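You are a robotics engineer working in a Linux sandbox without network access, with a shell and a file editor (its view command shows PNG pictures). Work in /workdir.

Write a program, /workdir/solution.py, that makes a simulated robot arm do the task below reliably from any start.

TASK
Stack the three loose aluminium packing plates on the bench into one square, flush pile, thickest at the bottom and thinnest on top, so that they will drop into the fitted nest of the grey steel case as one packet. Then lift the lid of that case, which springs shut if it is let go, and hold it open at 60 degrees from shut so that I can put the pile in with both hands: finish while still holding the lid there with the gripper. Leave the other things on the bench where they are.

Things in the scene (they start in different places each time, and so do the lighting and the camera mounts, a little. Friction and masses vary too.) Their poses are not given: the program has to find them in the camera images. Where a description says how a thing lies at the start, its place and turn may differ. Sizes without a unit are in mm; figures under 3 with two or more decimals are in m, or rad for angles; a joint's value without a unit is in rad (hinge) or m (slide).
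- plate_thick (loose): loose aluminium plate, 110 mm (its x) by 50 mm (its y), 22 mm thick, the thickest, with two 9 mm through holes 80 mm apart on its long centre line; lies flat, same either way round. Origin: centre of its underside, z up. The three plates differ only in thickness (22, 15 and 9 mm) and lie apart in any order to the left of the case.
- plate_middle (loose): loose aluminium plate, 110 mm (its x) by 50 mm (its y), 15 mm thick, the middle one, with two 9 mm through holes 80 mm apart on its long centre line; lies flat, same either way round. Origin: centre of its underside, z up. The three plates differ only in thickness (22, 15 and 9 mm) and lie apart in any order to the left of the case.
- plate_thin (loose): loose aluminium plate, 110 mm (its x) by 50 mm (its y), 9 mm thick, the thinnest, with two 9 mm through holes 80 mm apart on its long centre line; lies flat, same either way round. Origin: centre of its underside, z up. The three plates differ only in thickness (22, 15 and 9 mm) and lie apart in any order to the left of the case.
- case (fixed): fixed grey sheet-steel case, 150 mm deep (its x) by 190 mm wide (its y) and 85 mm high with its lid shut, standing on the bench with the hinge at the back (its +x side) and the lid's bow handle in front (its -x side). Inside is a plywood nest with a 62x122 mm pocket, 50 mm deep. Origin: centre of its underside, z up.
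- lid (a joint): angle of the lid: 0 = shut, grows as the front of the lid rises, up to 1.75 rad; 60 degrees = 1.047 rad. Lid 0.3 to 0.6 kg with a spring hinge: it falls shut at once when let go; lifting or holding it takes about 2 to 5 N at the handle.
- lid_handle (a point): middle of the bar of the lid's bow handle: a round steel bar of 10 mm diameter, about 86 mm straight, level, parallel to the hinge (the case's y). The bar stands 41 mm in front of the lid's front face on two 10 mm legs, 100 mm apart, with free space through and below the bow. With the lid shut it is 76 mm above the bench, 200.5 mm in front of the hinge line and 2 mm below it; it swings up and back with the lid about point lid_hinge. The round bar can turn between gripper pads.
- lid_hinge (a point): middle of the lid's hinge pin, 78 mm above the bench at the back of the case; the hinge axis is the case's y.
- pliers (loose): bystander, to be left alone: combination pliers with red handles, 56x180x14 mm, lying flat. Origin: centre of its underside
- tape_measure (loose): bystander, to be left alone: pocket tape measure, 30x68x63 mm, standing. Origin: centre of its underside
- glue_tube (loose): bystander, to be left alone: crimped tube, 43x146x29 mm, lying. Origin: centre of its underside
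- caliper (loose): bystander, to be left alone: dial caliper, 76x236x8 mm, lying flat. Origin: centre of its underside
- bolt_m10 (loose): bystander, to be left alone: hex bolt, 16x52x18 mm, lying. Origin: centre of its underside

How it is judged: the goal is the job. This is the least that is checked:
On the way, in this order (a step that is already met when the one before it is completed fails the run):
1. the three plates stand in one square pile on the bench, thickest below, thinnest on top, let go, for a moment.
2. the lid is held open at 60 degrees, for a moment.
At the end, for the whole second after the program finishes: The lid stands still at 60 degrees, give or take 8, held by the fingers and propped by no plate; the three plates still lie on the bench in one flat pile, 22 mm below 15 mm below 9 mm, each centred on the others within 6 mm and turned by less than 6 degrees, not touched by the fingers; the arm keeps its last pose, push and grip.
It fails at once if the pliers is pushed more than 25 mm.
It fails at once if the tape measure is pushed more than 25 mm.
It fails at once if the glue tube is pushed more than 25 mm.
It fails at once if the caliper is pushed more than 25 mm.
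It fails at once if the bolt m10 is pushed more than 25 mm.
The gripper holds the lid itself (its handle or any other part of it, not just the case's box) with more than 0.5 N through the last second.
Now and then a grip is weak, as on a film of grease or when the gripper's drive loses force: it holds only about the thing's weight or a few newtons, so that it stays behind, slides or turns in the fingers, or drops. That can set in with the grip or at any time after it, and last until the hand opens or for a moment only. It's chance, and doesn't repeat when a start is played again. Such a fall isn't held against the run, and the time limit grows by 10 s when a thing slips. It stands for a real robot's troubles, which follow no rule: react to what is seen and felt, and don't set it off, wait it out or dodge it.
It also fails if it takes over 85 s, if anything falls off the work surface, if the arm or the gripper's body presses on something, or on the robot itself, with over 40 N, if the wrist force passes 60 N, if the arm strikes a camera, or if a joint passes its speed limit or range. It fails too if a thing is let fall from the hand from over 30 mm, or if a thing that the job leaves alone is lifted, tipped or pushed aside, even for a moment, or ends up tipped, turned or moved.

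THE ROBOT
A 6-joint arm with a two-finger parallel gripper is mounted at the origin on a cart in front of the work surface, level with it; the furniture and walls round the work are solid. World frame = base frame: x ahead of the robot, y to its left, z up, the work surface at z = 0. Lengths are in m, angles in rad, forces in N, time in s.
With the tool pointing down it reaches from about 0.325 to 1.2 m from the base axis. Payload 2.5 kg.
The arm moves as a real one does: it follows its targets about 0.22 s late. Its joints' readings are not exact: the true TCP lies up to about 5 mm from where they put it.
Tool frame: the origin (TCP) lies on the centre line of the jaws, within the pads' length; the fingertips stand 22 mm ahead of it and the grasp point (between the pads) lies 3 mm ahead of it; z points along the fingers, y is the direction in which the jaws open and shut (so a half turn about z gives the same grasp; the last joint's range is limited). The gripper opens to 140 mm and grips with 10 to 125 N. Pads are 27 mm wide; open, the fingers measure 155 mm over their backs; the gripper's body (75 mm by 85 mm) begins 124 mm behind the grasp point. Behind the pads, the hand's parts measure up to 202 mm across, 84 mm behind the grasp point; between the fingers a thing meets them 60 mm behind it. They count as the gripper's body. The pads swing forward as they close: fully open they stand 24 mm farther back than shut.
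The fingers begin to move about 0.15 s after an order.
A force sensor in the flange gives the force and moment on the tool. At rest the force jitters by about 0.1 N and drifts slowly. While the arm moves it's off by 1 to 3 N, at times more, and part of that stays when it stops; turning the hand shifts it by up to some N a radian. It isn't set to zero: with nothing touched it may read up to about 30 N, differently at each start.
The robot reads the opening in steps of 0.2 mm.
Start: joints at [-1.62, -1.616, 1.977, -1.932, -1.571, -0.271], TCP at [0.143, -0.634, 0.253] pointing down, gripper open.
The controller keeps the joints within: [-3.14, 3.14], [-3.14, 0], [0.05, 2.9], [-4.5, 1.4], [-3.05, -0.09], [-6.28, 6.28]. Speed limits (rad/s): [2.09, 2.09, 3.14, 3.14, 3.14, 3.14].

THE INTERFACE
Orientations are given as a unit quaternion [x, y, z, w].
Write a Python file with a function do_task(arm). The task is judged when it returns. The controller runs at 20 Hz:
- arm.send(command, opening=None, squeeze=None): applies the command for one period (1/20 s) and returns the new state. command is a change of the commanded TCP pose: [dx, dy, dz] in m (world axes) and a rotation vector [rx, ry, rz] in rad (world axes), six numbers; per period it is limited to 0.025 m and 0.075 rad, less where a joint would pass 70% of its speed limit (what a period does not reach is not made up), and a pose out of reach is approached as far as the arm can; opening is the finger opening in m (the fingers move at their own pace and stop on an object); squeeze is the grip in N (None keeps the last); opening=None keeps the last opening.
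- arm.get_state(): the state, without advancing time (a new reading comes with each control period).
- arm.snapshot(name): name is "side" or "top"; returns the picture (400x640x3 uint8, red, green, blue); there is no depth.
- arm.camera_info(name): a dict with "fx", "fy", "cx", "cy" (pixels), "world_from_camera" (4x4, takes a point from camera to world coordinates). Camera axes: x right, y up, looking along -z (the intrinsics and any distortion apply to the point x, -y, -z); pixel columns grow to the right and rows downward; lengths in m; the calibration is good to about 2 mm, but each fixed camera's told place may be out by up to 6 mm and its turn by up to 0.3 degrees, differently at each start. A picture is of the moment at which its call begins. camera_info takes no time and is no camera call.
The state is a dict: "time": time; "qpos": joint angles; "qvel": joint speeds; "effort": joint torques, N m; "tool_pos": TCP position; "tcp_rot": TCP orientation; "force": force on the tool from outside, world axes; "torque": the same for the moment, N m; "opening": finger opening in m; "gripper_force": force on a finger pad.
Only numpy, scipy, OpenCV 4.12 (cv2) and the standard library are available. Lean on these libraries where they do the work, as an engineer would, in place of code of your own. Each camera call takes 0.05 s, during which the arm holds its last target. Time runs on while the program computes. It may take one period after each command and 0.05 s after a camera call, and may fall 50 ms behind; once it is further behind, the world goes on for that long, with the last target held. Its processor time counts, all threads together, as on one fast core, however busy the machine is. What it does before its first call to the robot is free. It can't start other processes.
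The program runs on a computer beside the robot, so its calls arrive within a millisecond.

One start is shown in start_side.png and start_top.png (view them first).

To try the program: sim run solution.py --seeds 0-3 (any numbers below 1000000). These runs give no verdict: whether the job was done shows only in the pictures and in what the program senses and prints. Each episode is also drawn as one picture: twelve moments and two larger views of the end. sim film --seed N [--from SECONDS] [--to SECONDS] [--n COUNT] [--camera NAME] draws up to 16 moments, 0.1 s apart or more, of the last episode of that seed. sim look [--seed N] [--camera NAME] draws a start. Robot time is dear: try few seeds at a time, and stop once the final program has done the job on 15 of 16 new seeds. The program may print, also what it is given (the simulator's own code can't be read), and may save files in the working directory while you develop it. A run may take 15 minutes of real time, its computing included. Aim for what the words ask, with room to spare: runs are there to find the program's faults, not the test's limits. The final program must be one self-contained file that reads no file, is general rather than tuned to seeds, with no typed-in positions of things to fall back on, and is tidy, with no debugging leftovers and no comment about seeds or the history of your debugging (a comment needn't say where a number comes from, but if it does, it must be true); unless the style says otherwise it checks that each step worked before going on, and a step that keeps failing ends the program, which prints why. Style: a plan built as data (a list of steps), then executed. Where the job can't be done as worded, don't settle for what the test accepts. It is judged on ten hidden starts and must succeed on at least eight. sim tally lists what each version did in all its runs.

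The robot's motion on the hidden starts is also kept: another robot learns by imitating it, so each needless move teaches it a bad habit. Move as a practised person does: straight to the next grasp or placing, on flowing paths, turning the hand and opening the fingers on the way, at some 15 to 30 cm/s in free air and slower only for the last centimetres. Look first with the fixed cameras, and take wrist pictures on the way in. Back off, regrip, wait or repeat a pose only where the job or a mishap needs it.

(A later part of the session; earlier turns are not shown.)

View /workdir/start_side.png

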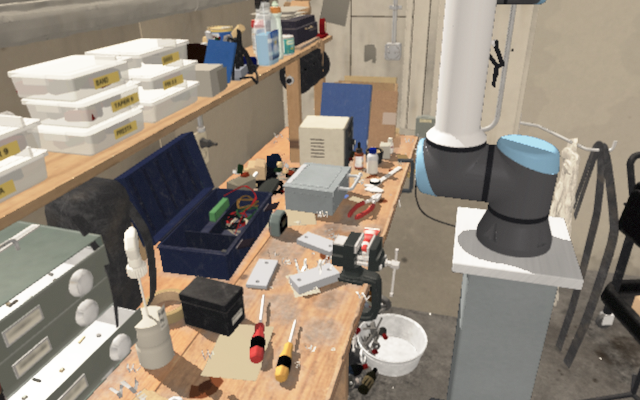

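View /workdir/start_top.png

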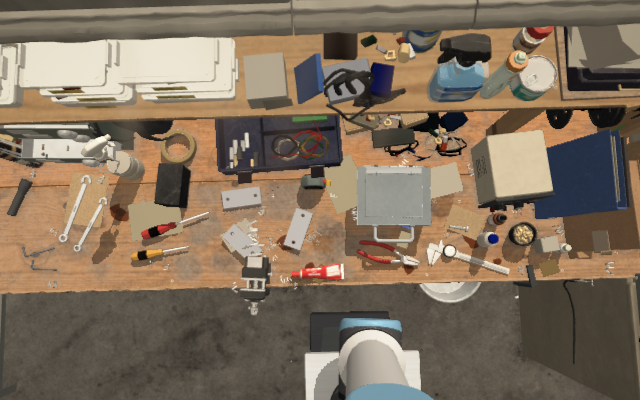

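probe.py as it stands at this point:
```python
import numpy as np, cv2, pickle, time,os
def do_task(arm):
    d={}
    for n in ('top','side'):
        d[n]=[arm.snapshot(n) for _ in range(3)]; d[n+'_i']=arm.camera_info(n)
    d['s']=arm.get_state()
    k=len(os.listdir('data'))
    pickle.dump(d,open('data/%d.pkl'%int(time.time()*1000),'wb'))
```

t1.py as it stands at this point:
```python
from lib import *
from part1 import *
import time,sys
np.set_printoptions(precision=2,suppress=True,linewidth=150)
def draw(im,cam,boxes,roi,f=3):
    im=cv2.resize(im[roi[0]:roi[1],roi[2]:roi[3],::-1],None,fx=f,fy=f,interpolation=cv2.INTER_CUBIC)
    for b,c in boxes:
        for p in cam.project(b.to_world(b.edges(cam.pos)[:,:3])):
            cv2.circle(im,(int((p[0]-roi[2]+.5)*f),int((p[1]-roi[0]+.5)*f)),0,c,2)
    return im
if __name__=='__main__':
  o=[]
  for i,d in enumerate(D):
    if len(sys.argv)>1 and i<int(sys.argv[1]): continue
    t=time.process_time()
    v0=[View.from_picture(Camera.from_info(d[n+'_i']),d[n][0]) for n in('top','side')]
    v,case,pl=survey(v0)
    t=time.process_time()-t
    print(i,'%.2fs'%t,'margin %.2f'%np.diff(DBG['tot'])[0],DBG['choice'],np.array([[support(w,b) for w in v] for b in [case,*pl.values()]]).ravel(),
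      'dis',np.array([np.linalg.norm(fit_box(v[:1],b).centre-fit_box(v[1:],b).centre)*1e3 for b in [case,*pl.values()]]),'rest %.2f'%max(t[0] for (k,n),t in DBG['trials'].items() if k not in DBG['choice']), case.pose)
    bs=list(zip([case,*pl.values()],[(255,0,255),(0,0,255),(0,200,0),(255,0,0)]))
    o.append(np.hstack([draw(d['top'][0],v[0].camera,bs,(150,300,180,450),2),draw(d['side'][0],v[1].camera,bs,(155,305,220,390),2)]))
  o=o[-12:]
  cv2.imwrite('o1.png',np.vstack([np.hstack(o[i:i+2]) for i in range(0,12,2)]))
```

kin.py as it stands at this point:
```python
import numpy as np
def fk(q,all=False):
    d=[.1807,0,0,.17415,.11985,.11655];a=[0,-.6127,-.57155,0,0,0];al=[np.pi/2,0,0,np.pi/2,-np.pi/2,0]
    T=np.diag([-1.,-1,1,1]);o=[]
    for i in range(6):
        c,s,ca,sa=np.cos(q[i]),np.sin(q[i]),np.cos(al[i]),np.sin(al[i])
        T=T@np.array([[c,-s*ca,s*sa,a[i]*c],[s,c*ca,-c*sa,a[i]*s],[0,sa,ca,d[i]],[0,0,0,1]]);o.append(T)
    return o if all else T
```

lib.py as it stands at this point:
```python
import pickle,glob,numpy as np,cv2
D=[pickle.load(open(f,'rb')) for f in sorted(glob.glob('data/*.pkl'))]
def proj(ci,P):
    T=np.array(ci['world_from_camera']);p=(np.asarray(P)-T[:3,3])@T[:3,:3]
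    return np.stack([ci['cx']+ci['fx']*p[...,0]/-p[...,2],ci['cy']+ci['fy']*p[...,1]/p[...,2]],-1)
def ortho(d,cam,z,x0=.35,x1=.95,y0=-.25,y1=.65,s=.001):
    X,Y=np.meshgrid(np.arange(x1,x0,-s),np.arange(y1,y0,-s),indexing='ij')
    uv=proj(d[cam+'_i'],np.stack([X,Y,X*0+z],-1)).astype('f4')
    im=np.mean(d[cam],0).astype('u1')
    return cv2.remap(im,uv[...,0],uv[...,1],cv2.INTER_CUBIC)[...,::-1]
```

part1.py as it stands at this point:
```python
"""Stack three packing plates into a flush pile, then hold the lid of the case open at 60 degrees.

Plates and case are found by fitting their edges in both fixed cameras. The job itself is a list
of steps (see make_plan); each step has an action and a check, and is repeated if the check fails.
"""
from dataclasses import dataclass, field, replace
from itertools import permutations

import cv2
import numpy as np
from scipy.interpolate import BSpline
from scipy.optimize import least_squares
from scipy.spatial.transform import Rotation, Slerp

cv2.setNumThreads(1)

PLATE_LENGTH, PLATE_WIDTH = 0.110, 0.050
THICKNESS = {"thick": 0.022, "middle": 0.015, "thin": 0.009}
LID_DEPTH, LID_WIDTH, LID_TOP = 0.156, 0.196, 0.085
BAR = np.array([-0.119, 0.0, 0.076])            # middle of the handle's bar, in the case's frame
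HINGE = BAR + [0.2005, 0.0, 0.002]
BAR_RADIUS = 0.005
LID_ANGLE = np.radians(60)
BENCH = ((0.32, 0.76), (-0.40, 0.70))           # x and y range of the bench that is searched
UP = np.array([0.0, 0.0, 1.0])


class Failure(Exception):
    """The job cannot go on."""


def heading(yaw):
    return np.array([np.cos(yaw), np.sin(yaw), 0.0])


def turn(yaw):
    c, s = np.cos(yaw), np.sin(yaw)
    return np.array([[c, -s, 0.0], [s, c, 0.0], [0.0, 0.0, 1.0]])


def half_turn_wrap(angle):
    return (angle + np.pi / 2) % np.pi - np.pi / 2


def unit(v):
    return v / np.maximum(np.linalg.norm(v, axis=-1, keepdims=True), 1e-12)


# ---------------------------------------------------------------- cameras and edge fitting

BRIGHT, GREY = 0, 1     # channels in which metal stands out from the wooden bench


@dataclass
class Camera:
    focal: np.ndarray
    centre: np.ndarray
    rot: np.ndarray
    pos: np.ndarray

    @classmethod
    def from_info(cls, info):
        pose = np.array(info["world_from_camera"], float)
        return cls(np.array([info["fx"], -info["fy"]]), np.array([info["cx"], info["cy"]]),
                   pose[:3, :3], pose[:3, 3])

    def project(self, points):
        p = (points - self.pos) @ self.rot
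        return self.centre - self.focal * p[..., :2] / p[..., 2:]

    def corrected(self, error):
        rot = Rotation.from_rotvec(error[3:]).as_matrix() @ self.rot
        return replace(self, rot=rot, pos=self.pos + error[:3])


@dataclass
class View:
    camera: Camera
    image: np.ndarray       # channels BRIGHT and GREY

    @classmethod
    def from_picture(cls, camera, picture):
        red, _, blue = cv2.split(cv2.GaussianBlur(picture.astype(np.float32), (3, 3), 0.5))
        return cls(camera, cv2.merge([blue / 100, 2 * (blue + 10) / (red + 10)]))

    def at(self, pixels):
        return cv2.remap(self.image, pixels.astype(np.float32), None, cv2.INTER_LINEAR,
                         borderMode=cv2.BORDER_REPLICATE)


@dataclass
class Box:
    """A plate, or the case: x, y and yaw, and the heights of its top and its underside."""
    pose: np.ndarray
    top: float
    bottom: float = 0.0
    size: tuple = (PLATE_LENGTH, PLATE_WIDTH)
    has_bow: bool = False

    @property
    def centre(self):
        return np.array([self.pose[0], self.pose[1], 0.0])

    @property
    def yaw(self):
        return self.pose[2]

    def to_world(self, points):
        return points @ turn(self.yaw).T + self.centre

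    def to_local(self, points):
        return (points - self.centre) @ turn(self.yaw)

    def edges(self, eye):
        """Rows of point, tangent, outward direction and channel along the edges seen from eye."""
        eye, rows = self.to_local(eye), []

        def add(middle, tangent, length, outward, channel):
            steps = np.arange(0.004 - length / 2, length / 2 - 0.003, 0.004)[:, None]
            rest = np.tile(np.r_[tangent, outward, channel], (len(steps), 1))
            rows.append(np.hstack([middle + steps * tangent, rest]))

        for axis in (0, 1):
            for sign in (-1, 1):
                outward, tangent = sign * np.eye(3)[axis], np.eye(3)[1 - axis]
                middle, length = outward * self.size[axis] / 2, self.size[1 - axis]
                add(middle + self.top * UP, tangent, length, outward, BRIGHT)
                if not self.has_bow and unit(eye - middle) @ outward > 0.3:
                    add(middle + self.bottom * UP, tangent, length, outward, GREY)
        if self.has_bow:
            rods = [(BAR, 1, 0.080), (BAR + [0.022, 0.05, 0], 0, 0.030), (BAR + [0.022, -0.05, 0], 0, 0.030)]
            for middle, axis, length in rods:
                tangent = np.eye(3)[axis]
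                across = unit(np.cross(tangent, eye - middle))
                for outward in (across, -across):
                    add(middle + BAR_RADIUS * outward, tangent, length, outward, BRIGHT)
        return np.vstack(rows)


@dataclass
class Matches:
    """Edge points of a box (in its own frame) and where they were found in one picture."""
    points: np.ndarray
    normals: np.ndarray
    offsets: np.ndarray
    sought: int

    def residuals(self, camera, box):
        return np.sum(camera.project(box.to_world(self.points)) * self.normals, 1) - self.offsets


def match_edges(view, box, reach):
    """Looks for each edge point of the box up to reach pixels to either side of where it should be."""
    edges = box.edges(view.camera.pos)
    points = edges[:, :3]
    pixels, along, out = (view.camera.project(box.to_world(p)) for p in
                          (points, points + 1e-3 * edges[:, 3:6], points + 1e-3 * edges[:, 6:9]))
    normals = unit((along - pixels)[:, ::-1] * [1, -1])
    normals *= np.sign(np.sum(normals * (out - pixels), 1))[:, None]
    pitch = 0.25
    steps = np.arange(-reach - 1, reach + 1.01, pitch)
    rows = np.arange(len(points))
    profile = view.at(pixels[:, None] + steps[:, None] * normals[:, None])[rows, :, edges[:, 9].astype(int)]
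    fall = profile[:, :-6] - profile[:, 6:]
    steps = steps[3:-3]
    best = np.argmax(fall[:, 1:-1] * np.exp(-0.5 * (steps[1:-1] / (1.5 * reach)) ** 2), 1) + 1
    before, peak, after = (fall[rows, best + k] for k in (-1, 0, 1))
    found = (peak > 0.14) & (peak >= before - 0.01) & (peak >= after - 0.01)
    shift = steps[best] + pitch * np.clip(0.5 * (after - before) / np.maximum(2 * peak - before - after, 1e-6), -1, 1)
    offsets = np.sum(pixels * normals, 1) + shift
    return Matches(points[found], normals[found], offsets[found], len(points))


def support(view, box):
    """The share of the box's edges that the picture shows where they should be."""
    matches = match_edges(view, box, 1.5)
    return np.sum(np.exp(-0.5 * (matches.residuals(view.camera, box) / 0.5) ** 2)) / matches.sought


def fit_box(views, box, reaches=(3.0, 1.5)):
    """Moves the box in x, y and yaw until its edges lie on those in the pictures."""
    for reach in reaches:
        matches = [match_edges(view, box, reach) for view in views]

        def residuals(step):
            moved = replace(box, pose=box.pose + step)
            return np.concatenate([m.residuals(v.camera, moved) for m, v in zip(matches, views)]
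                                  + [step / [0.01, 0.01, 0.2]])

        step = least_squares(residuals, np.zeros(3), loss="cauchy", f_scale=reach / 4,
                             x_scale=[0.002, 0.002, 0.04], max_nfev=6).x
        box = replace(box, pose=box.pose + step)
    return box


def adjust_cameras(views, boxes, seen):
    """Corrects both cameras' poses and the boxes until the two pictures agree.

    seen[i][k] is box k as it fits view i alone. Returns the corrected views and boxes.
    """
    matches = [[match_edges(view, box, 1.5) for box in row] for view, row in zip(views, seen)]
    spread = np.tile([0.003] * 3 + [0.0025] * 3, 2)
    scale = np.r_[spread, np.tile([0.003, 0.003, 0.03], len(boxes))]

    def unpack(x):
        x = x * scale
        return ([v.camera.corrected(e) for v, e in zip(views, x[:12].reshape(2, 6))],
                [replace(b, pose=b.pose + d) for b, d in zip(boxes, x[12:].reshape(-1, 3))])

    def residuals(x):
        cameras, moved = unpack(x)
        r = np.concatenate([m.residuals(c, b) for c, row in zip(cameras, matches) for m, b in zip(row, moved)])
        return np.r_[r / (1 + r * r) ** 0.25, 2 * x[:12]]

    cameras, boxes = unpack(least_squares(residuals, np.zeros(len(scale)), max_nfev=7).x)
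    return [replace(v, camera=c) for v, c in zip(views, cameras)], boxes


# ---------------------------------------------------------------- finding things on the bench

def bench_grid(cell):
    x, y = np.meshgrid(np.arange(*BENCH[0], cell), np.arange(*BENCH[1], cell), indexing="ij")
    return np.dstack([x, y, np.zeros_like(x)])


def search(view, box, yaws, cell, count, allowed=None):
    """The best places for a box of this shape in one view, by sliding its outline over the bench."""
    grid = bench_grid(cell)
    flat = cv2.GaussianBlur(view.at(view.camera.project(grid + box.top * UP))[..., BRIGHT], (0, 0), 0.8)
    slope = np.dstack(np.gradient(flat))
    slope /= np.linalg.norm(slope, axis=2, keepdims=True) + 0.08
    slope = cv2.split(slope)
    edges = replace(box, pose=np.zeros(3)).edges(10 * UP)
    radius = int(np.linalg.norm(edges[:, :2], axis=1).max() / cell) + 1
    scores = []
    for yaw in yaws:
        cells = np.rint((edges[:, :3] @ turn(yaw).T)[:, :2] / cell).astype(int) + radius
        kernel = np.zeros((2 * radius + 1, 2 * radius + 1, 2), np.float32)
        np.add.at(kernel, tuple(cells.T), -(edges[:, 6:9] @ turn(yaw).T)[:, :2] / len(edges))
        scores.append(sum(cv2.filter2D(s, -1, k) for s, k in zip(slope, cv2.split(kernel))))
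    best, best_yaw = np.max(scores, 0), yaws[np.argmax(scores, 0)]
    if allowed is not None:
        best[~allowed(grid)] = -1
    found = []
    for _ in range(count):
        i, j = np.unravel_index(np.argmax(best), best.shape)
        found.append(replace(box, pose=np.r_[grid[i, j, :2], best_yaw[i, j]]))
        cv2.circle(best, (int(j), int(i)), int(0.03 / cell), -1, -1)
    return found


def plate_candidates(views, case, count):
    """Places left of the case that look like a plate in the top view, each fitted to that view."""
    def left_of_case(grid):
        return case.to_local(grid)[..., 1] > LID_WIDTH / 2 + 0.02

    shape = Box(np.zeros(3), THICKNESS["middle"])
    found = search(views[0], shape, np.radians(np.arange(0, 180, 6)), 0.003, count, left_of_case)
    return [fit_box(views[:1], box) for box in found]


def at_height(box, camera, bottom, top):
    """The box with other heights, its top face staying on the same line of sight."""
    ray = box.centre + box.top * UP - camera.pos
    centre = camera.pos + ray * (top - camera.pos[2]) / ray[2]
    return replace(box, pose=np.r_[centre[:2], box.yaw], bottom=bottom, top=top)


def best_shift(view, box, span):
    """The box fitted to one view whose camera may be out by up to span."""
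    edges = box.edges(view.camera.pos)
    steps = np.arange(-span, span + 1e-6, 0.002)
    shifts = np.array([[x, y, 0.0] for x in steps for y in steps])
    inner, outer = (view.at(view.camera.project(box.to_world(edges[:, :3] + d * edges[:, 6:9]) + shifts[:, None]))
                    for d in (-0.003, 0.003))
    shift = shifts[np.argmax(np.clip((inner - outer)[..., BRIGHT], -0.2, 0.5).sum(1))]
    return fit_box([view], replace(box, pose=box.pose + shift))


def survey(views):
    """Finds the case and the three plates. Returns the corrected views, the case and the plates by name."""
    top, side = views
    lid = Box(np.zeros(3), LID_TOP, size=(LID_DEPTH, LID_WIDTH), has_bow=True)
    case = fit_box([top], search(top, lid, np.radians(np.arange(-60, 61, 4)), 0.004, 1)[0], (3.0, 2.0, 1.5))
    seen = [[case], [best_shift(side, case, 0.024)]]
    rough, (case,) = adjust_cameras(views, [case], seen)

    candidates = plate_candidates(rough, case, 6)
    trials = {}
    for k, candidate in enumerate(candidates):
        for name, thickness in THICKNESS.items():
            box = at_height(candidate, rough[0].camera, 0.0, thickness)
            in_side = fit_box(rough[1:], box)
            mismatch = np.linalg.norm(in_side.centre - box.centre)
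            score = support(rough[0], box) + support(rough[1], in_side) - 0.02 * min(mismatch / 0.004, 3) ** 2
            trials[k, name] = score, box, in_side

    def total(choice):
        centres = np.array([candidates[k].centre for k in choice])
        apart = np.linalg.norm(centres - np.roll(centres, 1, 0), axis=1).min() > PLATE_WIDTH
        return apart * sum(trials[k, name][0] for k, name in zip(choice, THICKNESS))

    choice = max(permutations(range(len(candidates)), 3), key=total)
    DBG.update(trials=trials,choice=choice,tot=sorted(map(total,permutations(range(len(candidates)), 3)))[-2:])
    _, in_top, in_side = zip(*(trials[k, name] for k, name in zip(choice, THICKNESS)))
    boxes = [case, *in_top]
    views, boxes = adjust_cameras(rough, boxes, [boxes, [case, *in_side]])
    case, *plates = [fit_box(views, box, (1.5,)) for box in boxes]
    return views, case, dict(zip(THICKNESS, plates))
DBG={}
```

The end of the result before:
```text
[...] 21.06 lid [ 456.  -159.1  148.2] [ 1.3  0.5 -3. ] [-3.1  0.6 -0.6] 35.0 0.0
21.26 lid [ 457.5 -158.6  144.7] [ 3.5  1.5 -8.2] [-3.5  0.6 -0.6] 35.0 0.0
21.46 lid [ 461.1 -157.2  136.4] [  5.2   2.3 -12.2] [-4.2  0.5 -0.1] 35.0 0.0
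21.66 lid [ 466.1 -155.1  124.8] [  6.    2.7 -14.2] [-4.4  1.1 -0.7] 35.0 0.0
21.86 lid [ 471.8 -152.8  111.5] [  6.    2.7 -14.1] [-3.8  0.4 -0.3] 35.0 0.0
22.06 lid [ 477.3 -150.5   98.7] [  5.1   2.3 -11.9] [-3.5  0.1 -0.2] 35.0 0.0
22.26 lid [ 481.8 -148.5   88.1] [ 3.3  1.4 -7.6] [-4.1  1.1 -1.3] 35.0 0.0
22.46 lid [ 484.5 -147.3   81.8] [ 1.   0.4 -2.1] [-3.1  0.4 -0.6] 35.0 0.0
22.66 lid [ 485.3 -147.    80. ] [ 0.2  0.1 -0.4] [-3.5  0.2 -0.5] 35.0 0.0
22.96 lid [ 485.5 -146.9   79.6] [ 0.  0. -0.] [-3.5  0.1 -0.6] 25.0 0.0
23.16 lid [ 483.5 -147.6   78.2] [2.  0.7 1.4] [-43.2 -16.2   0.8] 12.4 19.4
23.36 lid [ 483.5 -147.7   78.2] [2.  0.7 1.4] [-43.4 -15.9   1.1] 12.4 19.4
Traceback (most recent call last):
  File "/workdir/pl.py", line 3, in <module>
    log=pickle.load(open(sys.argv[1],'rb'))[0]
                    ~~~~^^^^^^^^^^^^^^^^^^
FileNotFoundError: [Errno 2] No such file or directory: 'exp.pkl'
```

```bash
cd /workdir; python3 -c "
import pickle,cv2,numpy as np
log,pics=pickle.load(open('exp0.pkl','rb'));print(len(pics))
o=[cv2.resize(p[2][130:300,230:390,::-1],None,fx=3,fy=3,interpolation=cv2.INTER_CUBIC) for p in pics[1:9]]
t=[cv2.resize(p[1][130:300,250:410,::-1],None,fx=3,fy=3,interpolation=cv2.INTER_CUBIC) for p in (pics[4],pics[5],pics[6],pics[8])]
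cv2.imwrite('s.png',np.vstack([np.hstack(o[:4]),np.hstack(o[4:]),np.hstack(t)]))
"
```

View /workdir/s.png

```text
9
```

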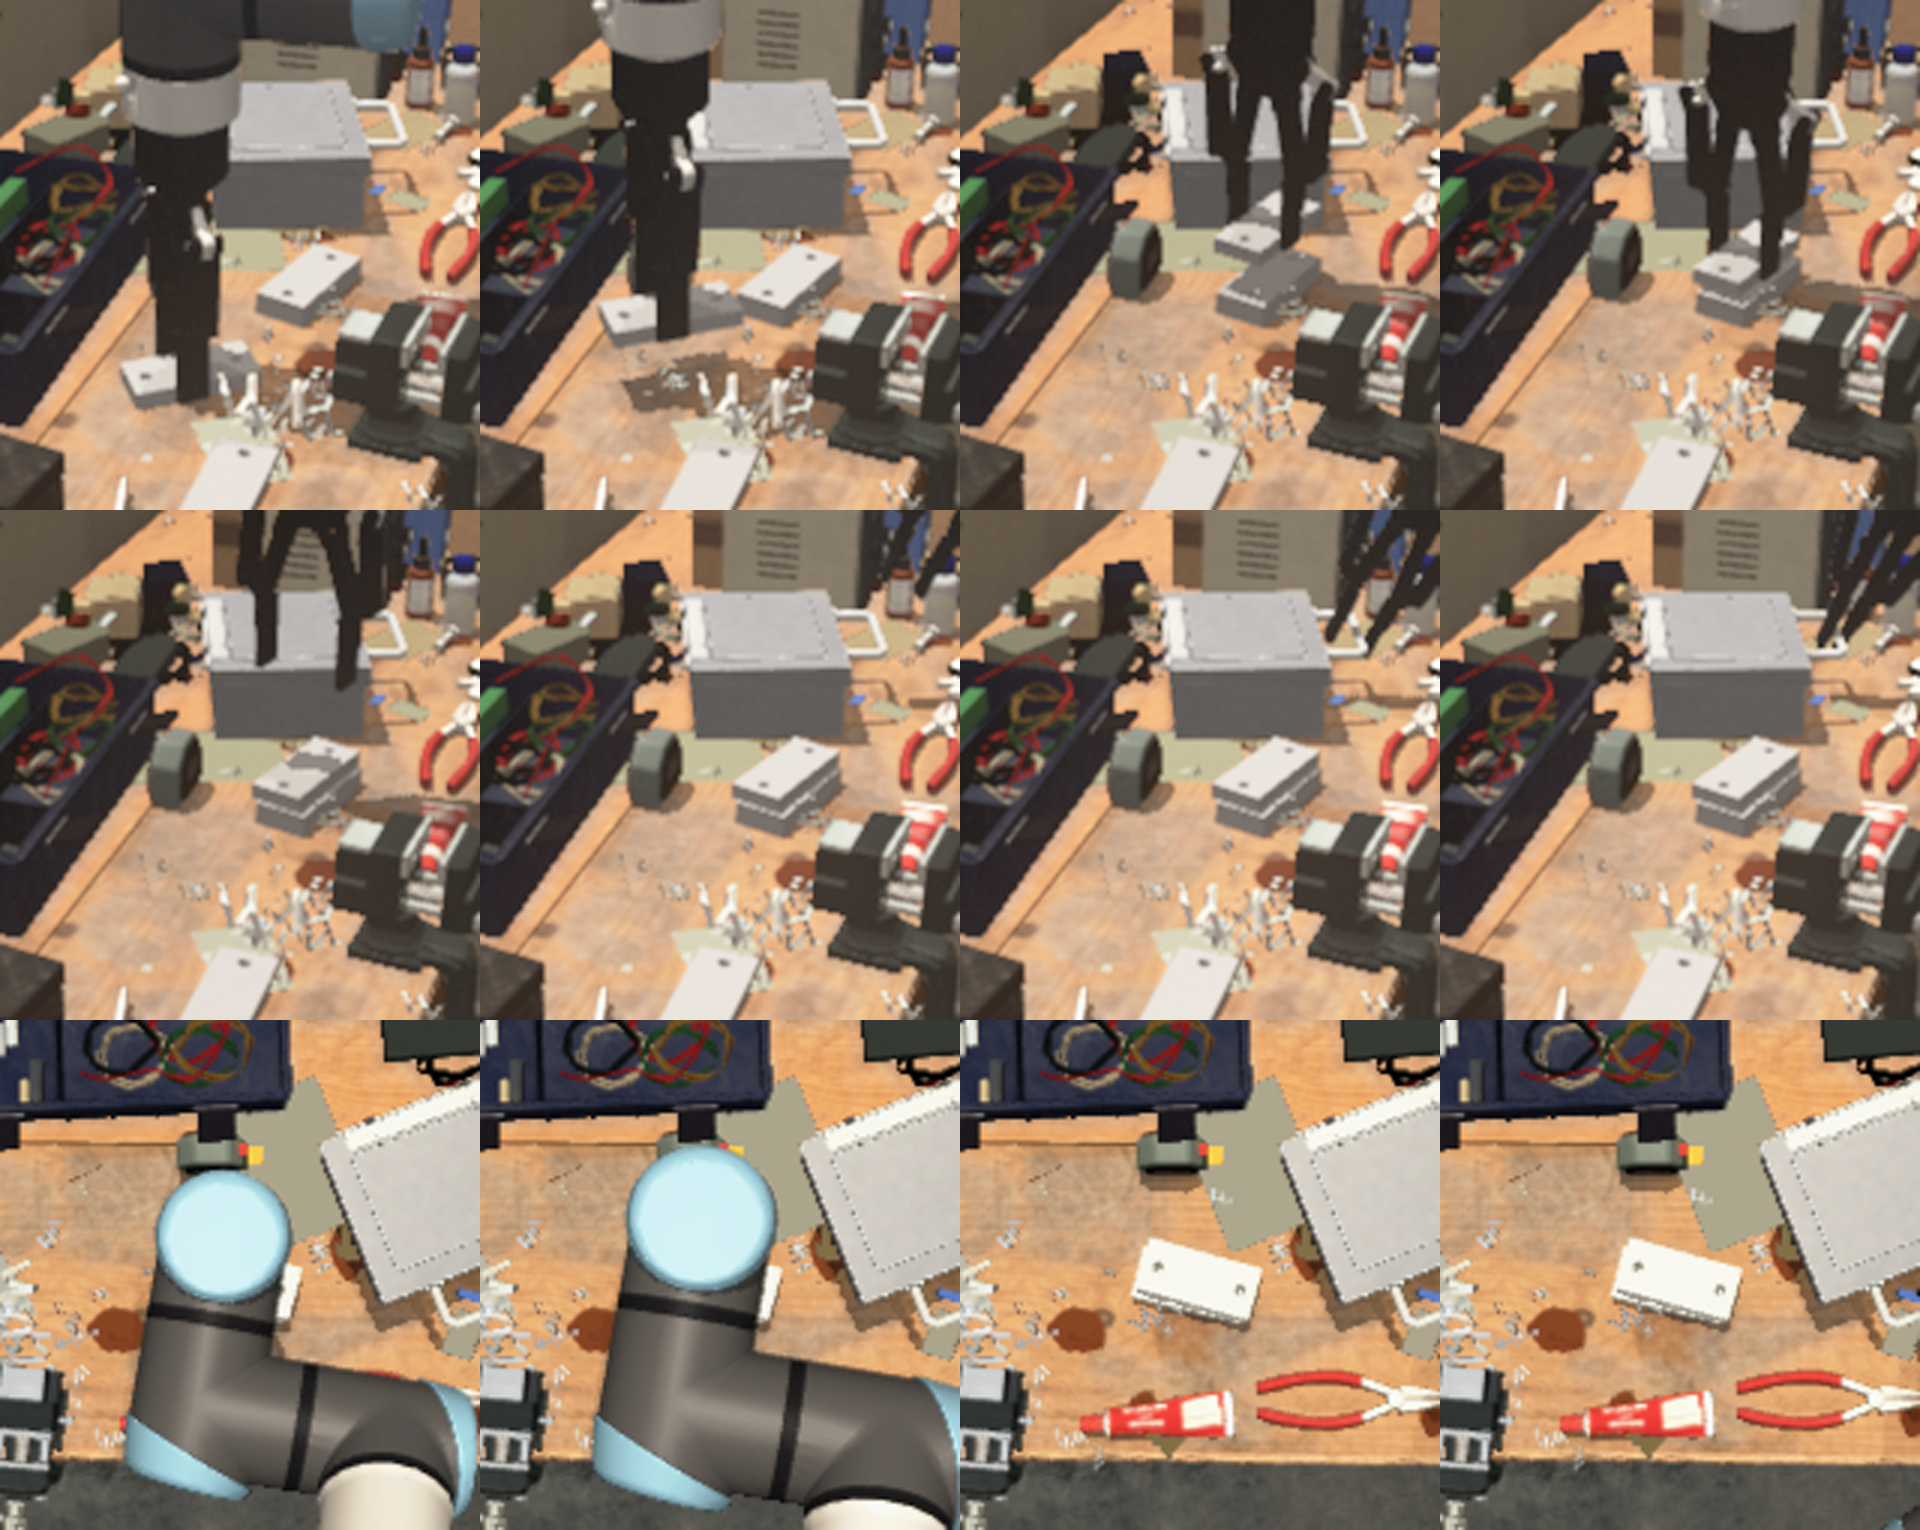

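```bash
cd /workdir; sim run probe.py --seeds 16-39 | grep -c ran; sed -i 's/0.156, 0.196/0.159, 0.198/; s/BAR_RADIUS = 0.005/BAR_RADIUS = 0.004/' part1.py; python3 t1.py 16; cat > t3.py <<'E'
from kin import *
from scipy.optimize import least_squares
from scipy.spatial.transform import Rotation as R
np.set_printoptions(precision=2,suppress=True)
def ik(p,r):
    def f(q):
        T=fk(q);return np.r_[T[:3,3]+.221*T[:3,2]-p,np.cross(T[:3,2],r)]
    return least_squares(f,[0,-1.7,2.2,-2,-1.57,0]).x
for yaw in(-.5,0,.5):
  for t in(0,10,20,30):
    b=np.array([.55,-.1,0])+R.from_euler('z',yaw).apply([-.119,0,.076]);z=R.from_euler('z',yaw).apply([np.sin(np.radians(t)),0,-np.cos(np.radians(t))])
    q=ik(b,z);print(yaw,t,q,fk(q,1)[2][:3,3])
E
python3 t3.py
```

View /workdir/o1.png

```text
24
16 0.88s margin 0.56 (2, 0, 1) [0.8  0.71 0.94 0.92 0.94 0.89 0.92 0.67] dis [1.72 0.7  0.16 0.58] rest 0.94 [ 0.58 -0.08  0.3 ]
17 0.93s margin 0.66 (0, 1, 2) [0.79 0.76 0.97 0.86 0.96 0.89 0.93 0.83] dis [1.4  0.42 0.3  0.33] rest 0.85 [ 0.57 -0.13 -0.03]
18 0.95s margin 0.59 (2, 1, 0) [0.71 0.79 0.94 0.84 0.96 0.95 0.92 0.74] dis [1.65 0.26 0.52 0.7 ] rest 0.90 [ 0.61 -0.15  0.13]
19 1.00s margin 0.46 (0, 1, 2) [0.68 0.77 0.97 0.92 0.96 0.92 0.62 0.74] dis [2.17 0.2  0.27 0.82] rest 0.94 [ 0.63 -0.09  0.07]
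20 0.94s margin 0.65 (1, 2, 0) [0.65 0.77 0.94 0.91 0.78 0.67 0.96 0.95] dis [0.75 0.33 0.68 0.1 ] rest 0.93 [ 0.59 -0.18 -0.13]
21 1.00s margin 0.23 (1, 2, 0) [0.78 0.72 0.88 0.9  0.73 0.5  0.94 0.89] dis [1.98 1.55 0.69 0.91] rest 1.01 [ 0.54 -0.13 -0.17]
22 0.98s margin 0.57 (0, 1, 2) [0.7  0.75 0.97 0.94 0.97 0.91 0.95 0.9 ] dis [2.38 0.36 0.31 0.62] rest 1.28 [ 0.55 -0.11  0.03]
23 1.00s margin 0.38 (2, 0, 1) [0.68 0.53 0.69 0.74 0.97 0.44 0.93 0.64] dis [1.28 1.11 0.39 1.04] rest 0.76 [ 0.6  -0.11  0.17]
24 0.93s margin 0.34 (0, 2, 1) [0.78 0.71 0.95 0.71 0.7  0.77 0.97 0.87] dis [1.37 0.72 0.43 1.09] rest 1.02 [ 0.55 -0.12 -0.18]
25 0.97s margin 0.46 (1, 2, 0) [0.72 0.75 0.97 0.88 0.93 0.89 0.97 0.36] dis [0.8  0.67 0.95 2.22] rest 0.99 [ 0.56 -0.13  0.04]
26 0.99s margin 0.55 (0, 2, 1) [0.74 0.78 0.94 0.9  0.76 0.75 0.93 0.8 ] dis [0.74 0.41 0.72 0.66] rest 0.76 [ 0.6  -0.09 -0.2 ]
27 0.98s margin 0.41 (1, 0, 2) [0.66 0.71 0.93 0.9  0.92 0.64 0.83 0.88] dis [2.92 0.62 0.71 0.46] rest 1.10 [ 0.54 -0.11  0.12]
28 0.95s margin 0.55 (2, 1, 0) [0.75 0.61 0.71 0.91 0.93 0.78 0.96 0.61] dis [2.7  0.56 0.67 0.66] rest 0.88 [ 0.53 -0.01  0.27]
29 0.99s margin 0.43 (2, 0, 1) [0.78 0.72 0.83 0.78 0.93 0.8  0.89 0.65] dis [0.27 0.69 0.17 0.79] rest 0.95 [ 0.57 -0.16 -0.4 ]
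30 0.95s margin 0.58 (2, 1, 0) [0.77 0.76 0.93 0.91 0.91 0.85 0.97 0.81] dis [1.96 1.05 0.92 0.42] rest 1.12 [ 0.58 -0.13  0.07]
31 1.01s margin 0.32 (0, 2, 1) [0.76 0.72 0.95 0.86 0.45 0.17 0.89 0.89] dis [0.89 0.51 8.21 0.5 ] rest 1.31 [ 0.59 -0.15 -0.27]
32 0.99s margin 0.35 (2, 1, 0) [0.79 0.74 0.91 0.73 0.92 0.89 0.96 0.9 ] dis [2.57 0.87 1.81 0.42] rest 1.01 [ 0.56 -0.14 -0.1 ]
33 0.98s margin 0.45 (0, 1, 2) [0.74 0.79 0.91 0.5  0.97 0.95 0.78 0.74] dis [0.28 0.53 0.68 0.22] rest 0.92 [ 0.53 -0.12 -0.08]
34 1.00s margin 0.56 (0, 2, 1) [0.7  0.53 0.96 0.78 0.87 0.68 0.96 0.91] dis [1.91 0.37 0.23 0.79] rest 0.96 [ 0.57 -0.08  0.37]
35 0.94s margin 0.66 (2, 1, 0) [0.79 0.77 0.85 0.77 0.97 0.94 0.95 0.73] dis [2.1  0.74 0.44 1.06] rest 0.77 [ 0.56 -0.15 -0.19]
36 0.96s margin 0.74 (0, 1, 2) [0.83 0.78 0.94 0.65 0.95 0.93 0.97 0.9 ] dis [0.77 0.36 0.28 0.04] rest 0.74 [ 0.56 -0.16 -0.19]
37 1.00s margin 0.68 (1, 0, 2) [0.77 0.59 0.96 0.88 0.94 0.87 0.96 0.85] dis [1.6  0.45 0.23 0.35] rest 1.13 [ 0.56 -0.14  0.26]
38 1.02s margin 0.47 (0, 1, 2) [0.74 0.56 0.95 0.71 0.92 0.8  0.95 0.79] dis [3.03 0.44 0.6  0.53] rest 0.87 [ 0.56 -0.17  0.36]
39 0.95s margin 0.54 (2, 1, 0) [0.7  0.59 0.85 0.6  0.94 0.85 0.97 0.86] dis [1.21 0.25 0.49 0.49] rest 0.90 [ 0.58 -0.1   0.36]
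-0.5 0 [-0.5  -1.82  2.5  -2.25 -1.57  0.  ] [ 0.26 -0.14  0.41]
-0.5 10 [-0.49 -1.9   2.61 -2.46 -1.57  0.  ] [ 0.21 -0.11  0.39]
-0.5 20 [-0.49 -1.95  2.72 -2.69 -1.57  0.  ] [ 0.16 -0.09  0.35]
-0.5 30 [-0.49 -1.94  2.83 -2.99 -1.57  0.  ] [ 0.12 -0.07  0.31]
0 0 [-0.63 -1.83  2.51 -2.25 -1.57  0.  ] [ 0.23 -0.17  0.41]
0 10 [-0.73 -1.94  2.62 -2.38 -1.45  0.  ] [ 0.17 -0.15  0.39]
0 20 [-0.86 -2.04  2.73 -2.49 -1.31  0.  ] [ 0.11 -0.13  0.37]
0 30 [-1.03 -2.17  2.83 -2.52 -1.13  0.  ] [ 0.05 -0.09  0.33]
0.5 0 [-0.72 -1.76  2.46 -2.27 -1.57  0.  ] [ 0.24 -0.21  0.41]
0.5 10 [-0.85 -1.83  2.53 -2.31 -1.4   0.  ] [ 0.18 -0.21  0.4 ]
0.5 20 [-1.   -1.88  2.59 -2.31 -1.22  0.  ] [ 0.13 -0.21  0.39]
0.5 30 [-1.15 -1.91  2.65 -2.26 -1.05  0.  ] [ 0.09 -0.2   0.37]
```

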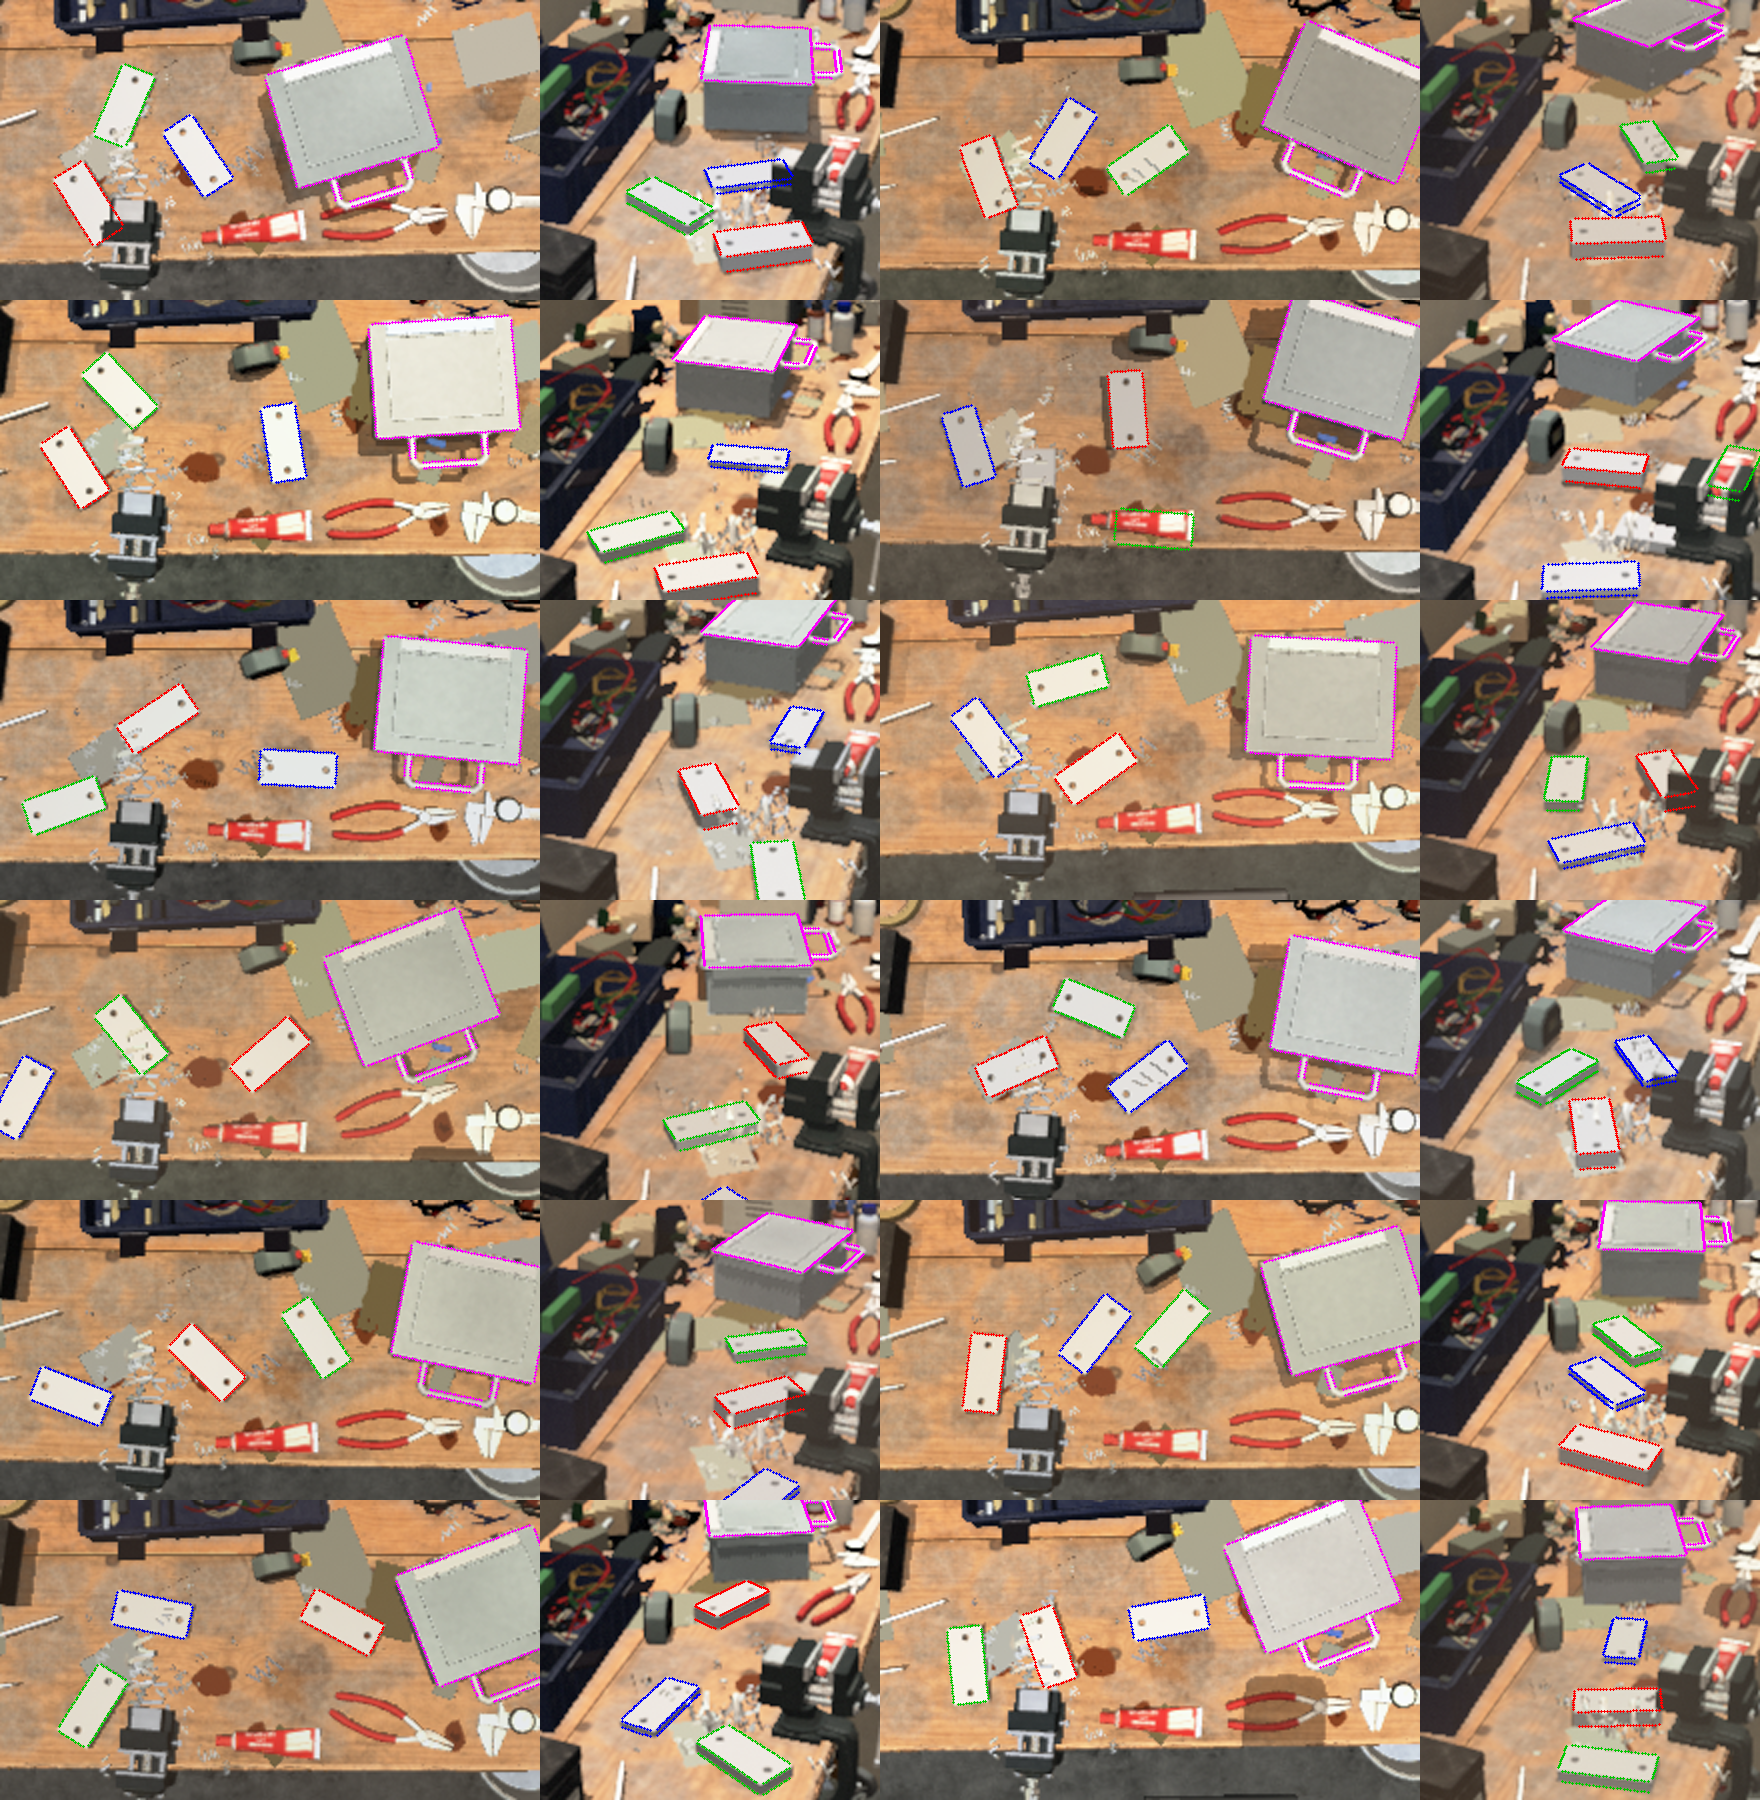

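```bash
cd /workdir; python3 -c "
from lib import *
o=[np.vstack([ortho(D[i],c,.015,.33,.58,.22,.50,.0006) for c in('top','side')]) for i in (31,19,21,23)]
cv2.imwrite('o1.png',np.hstack(o))
"
```

View /workdir/o1.png

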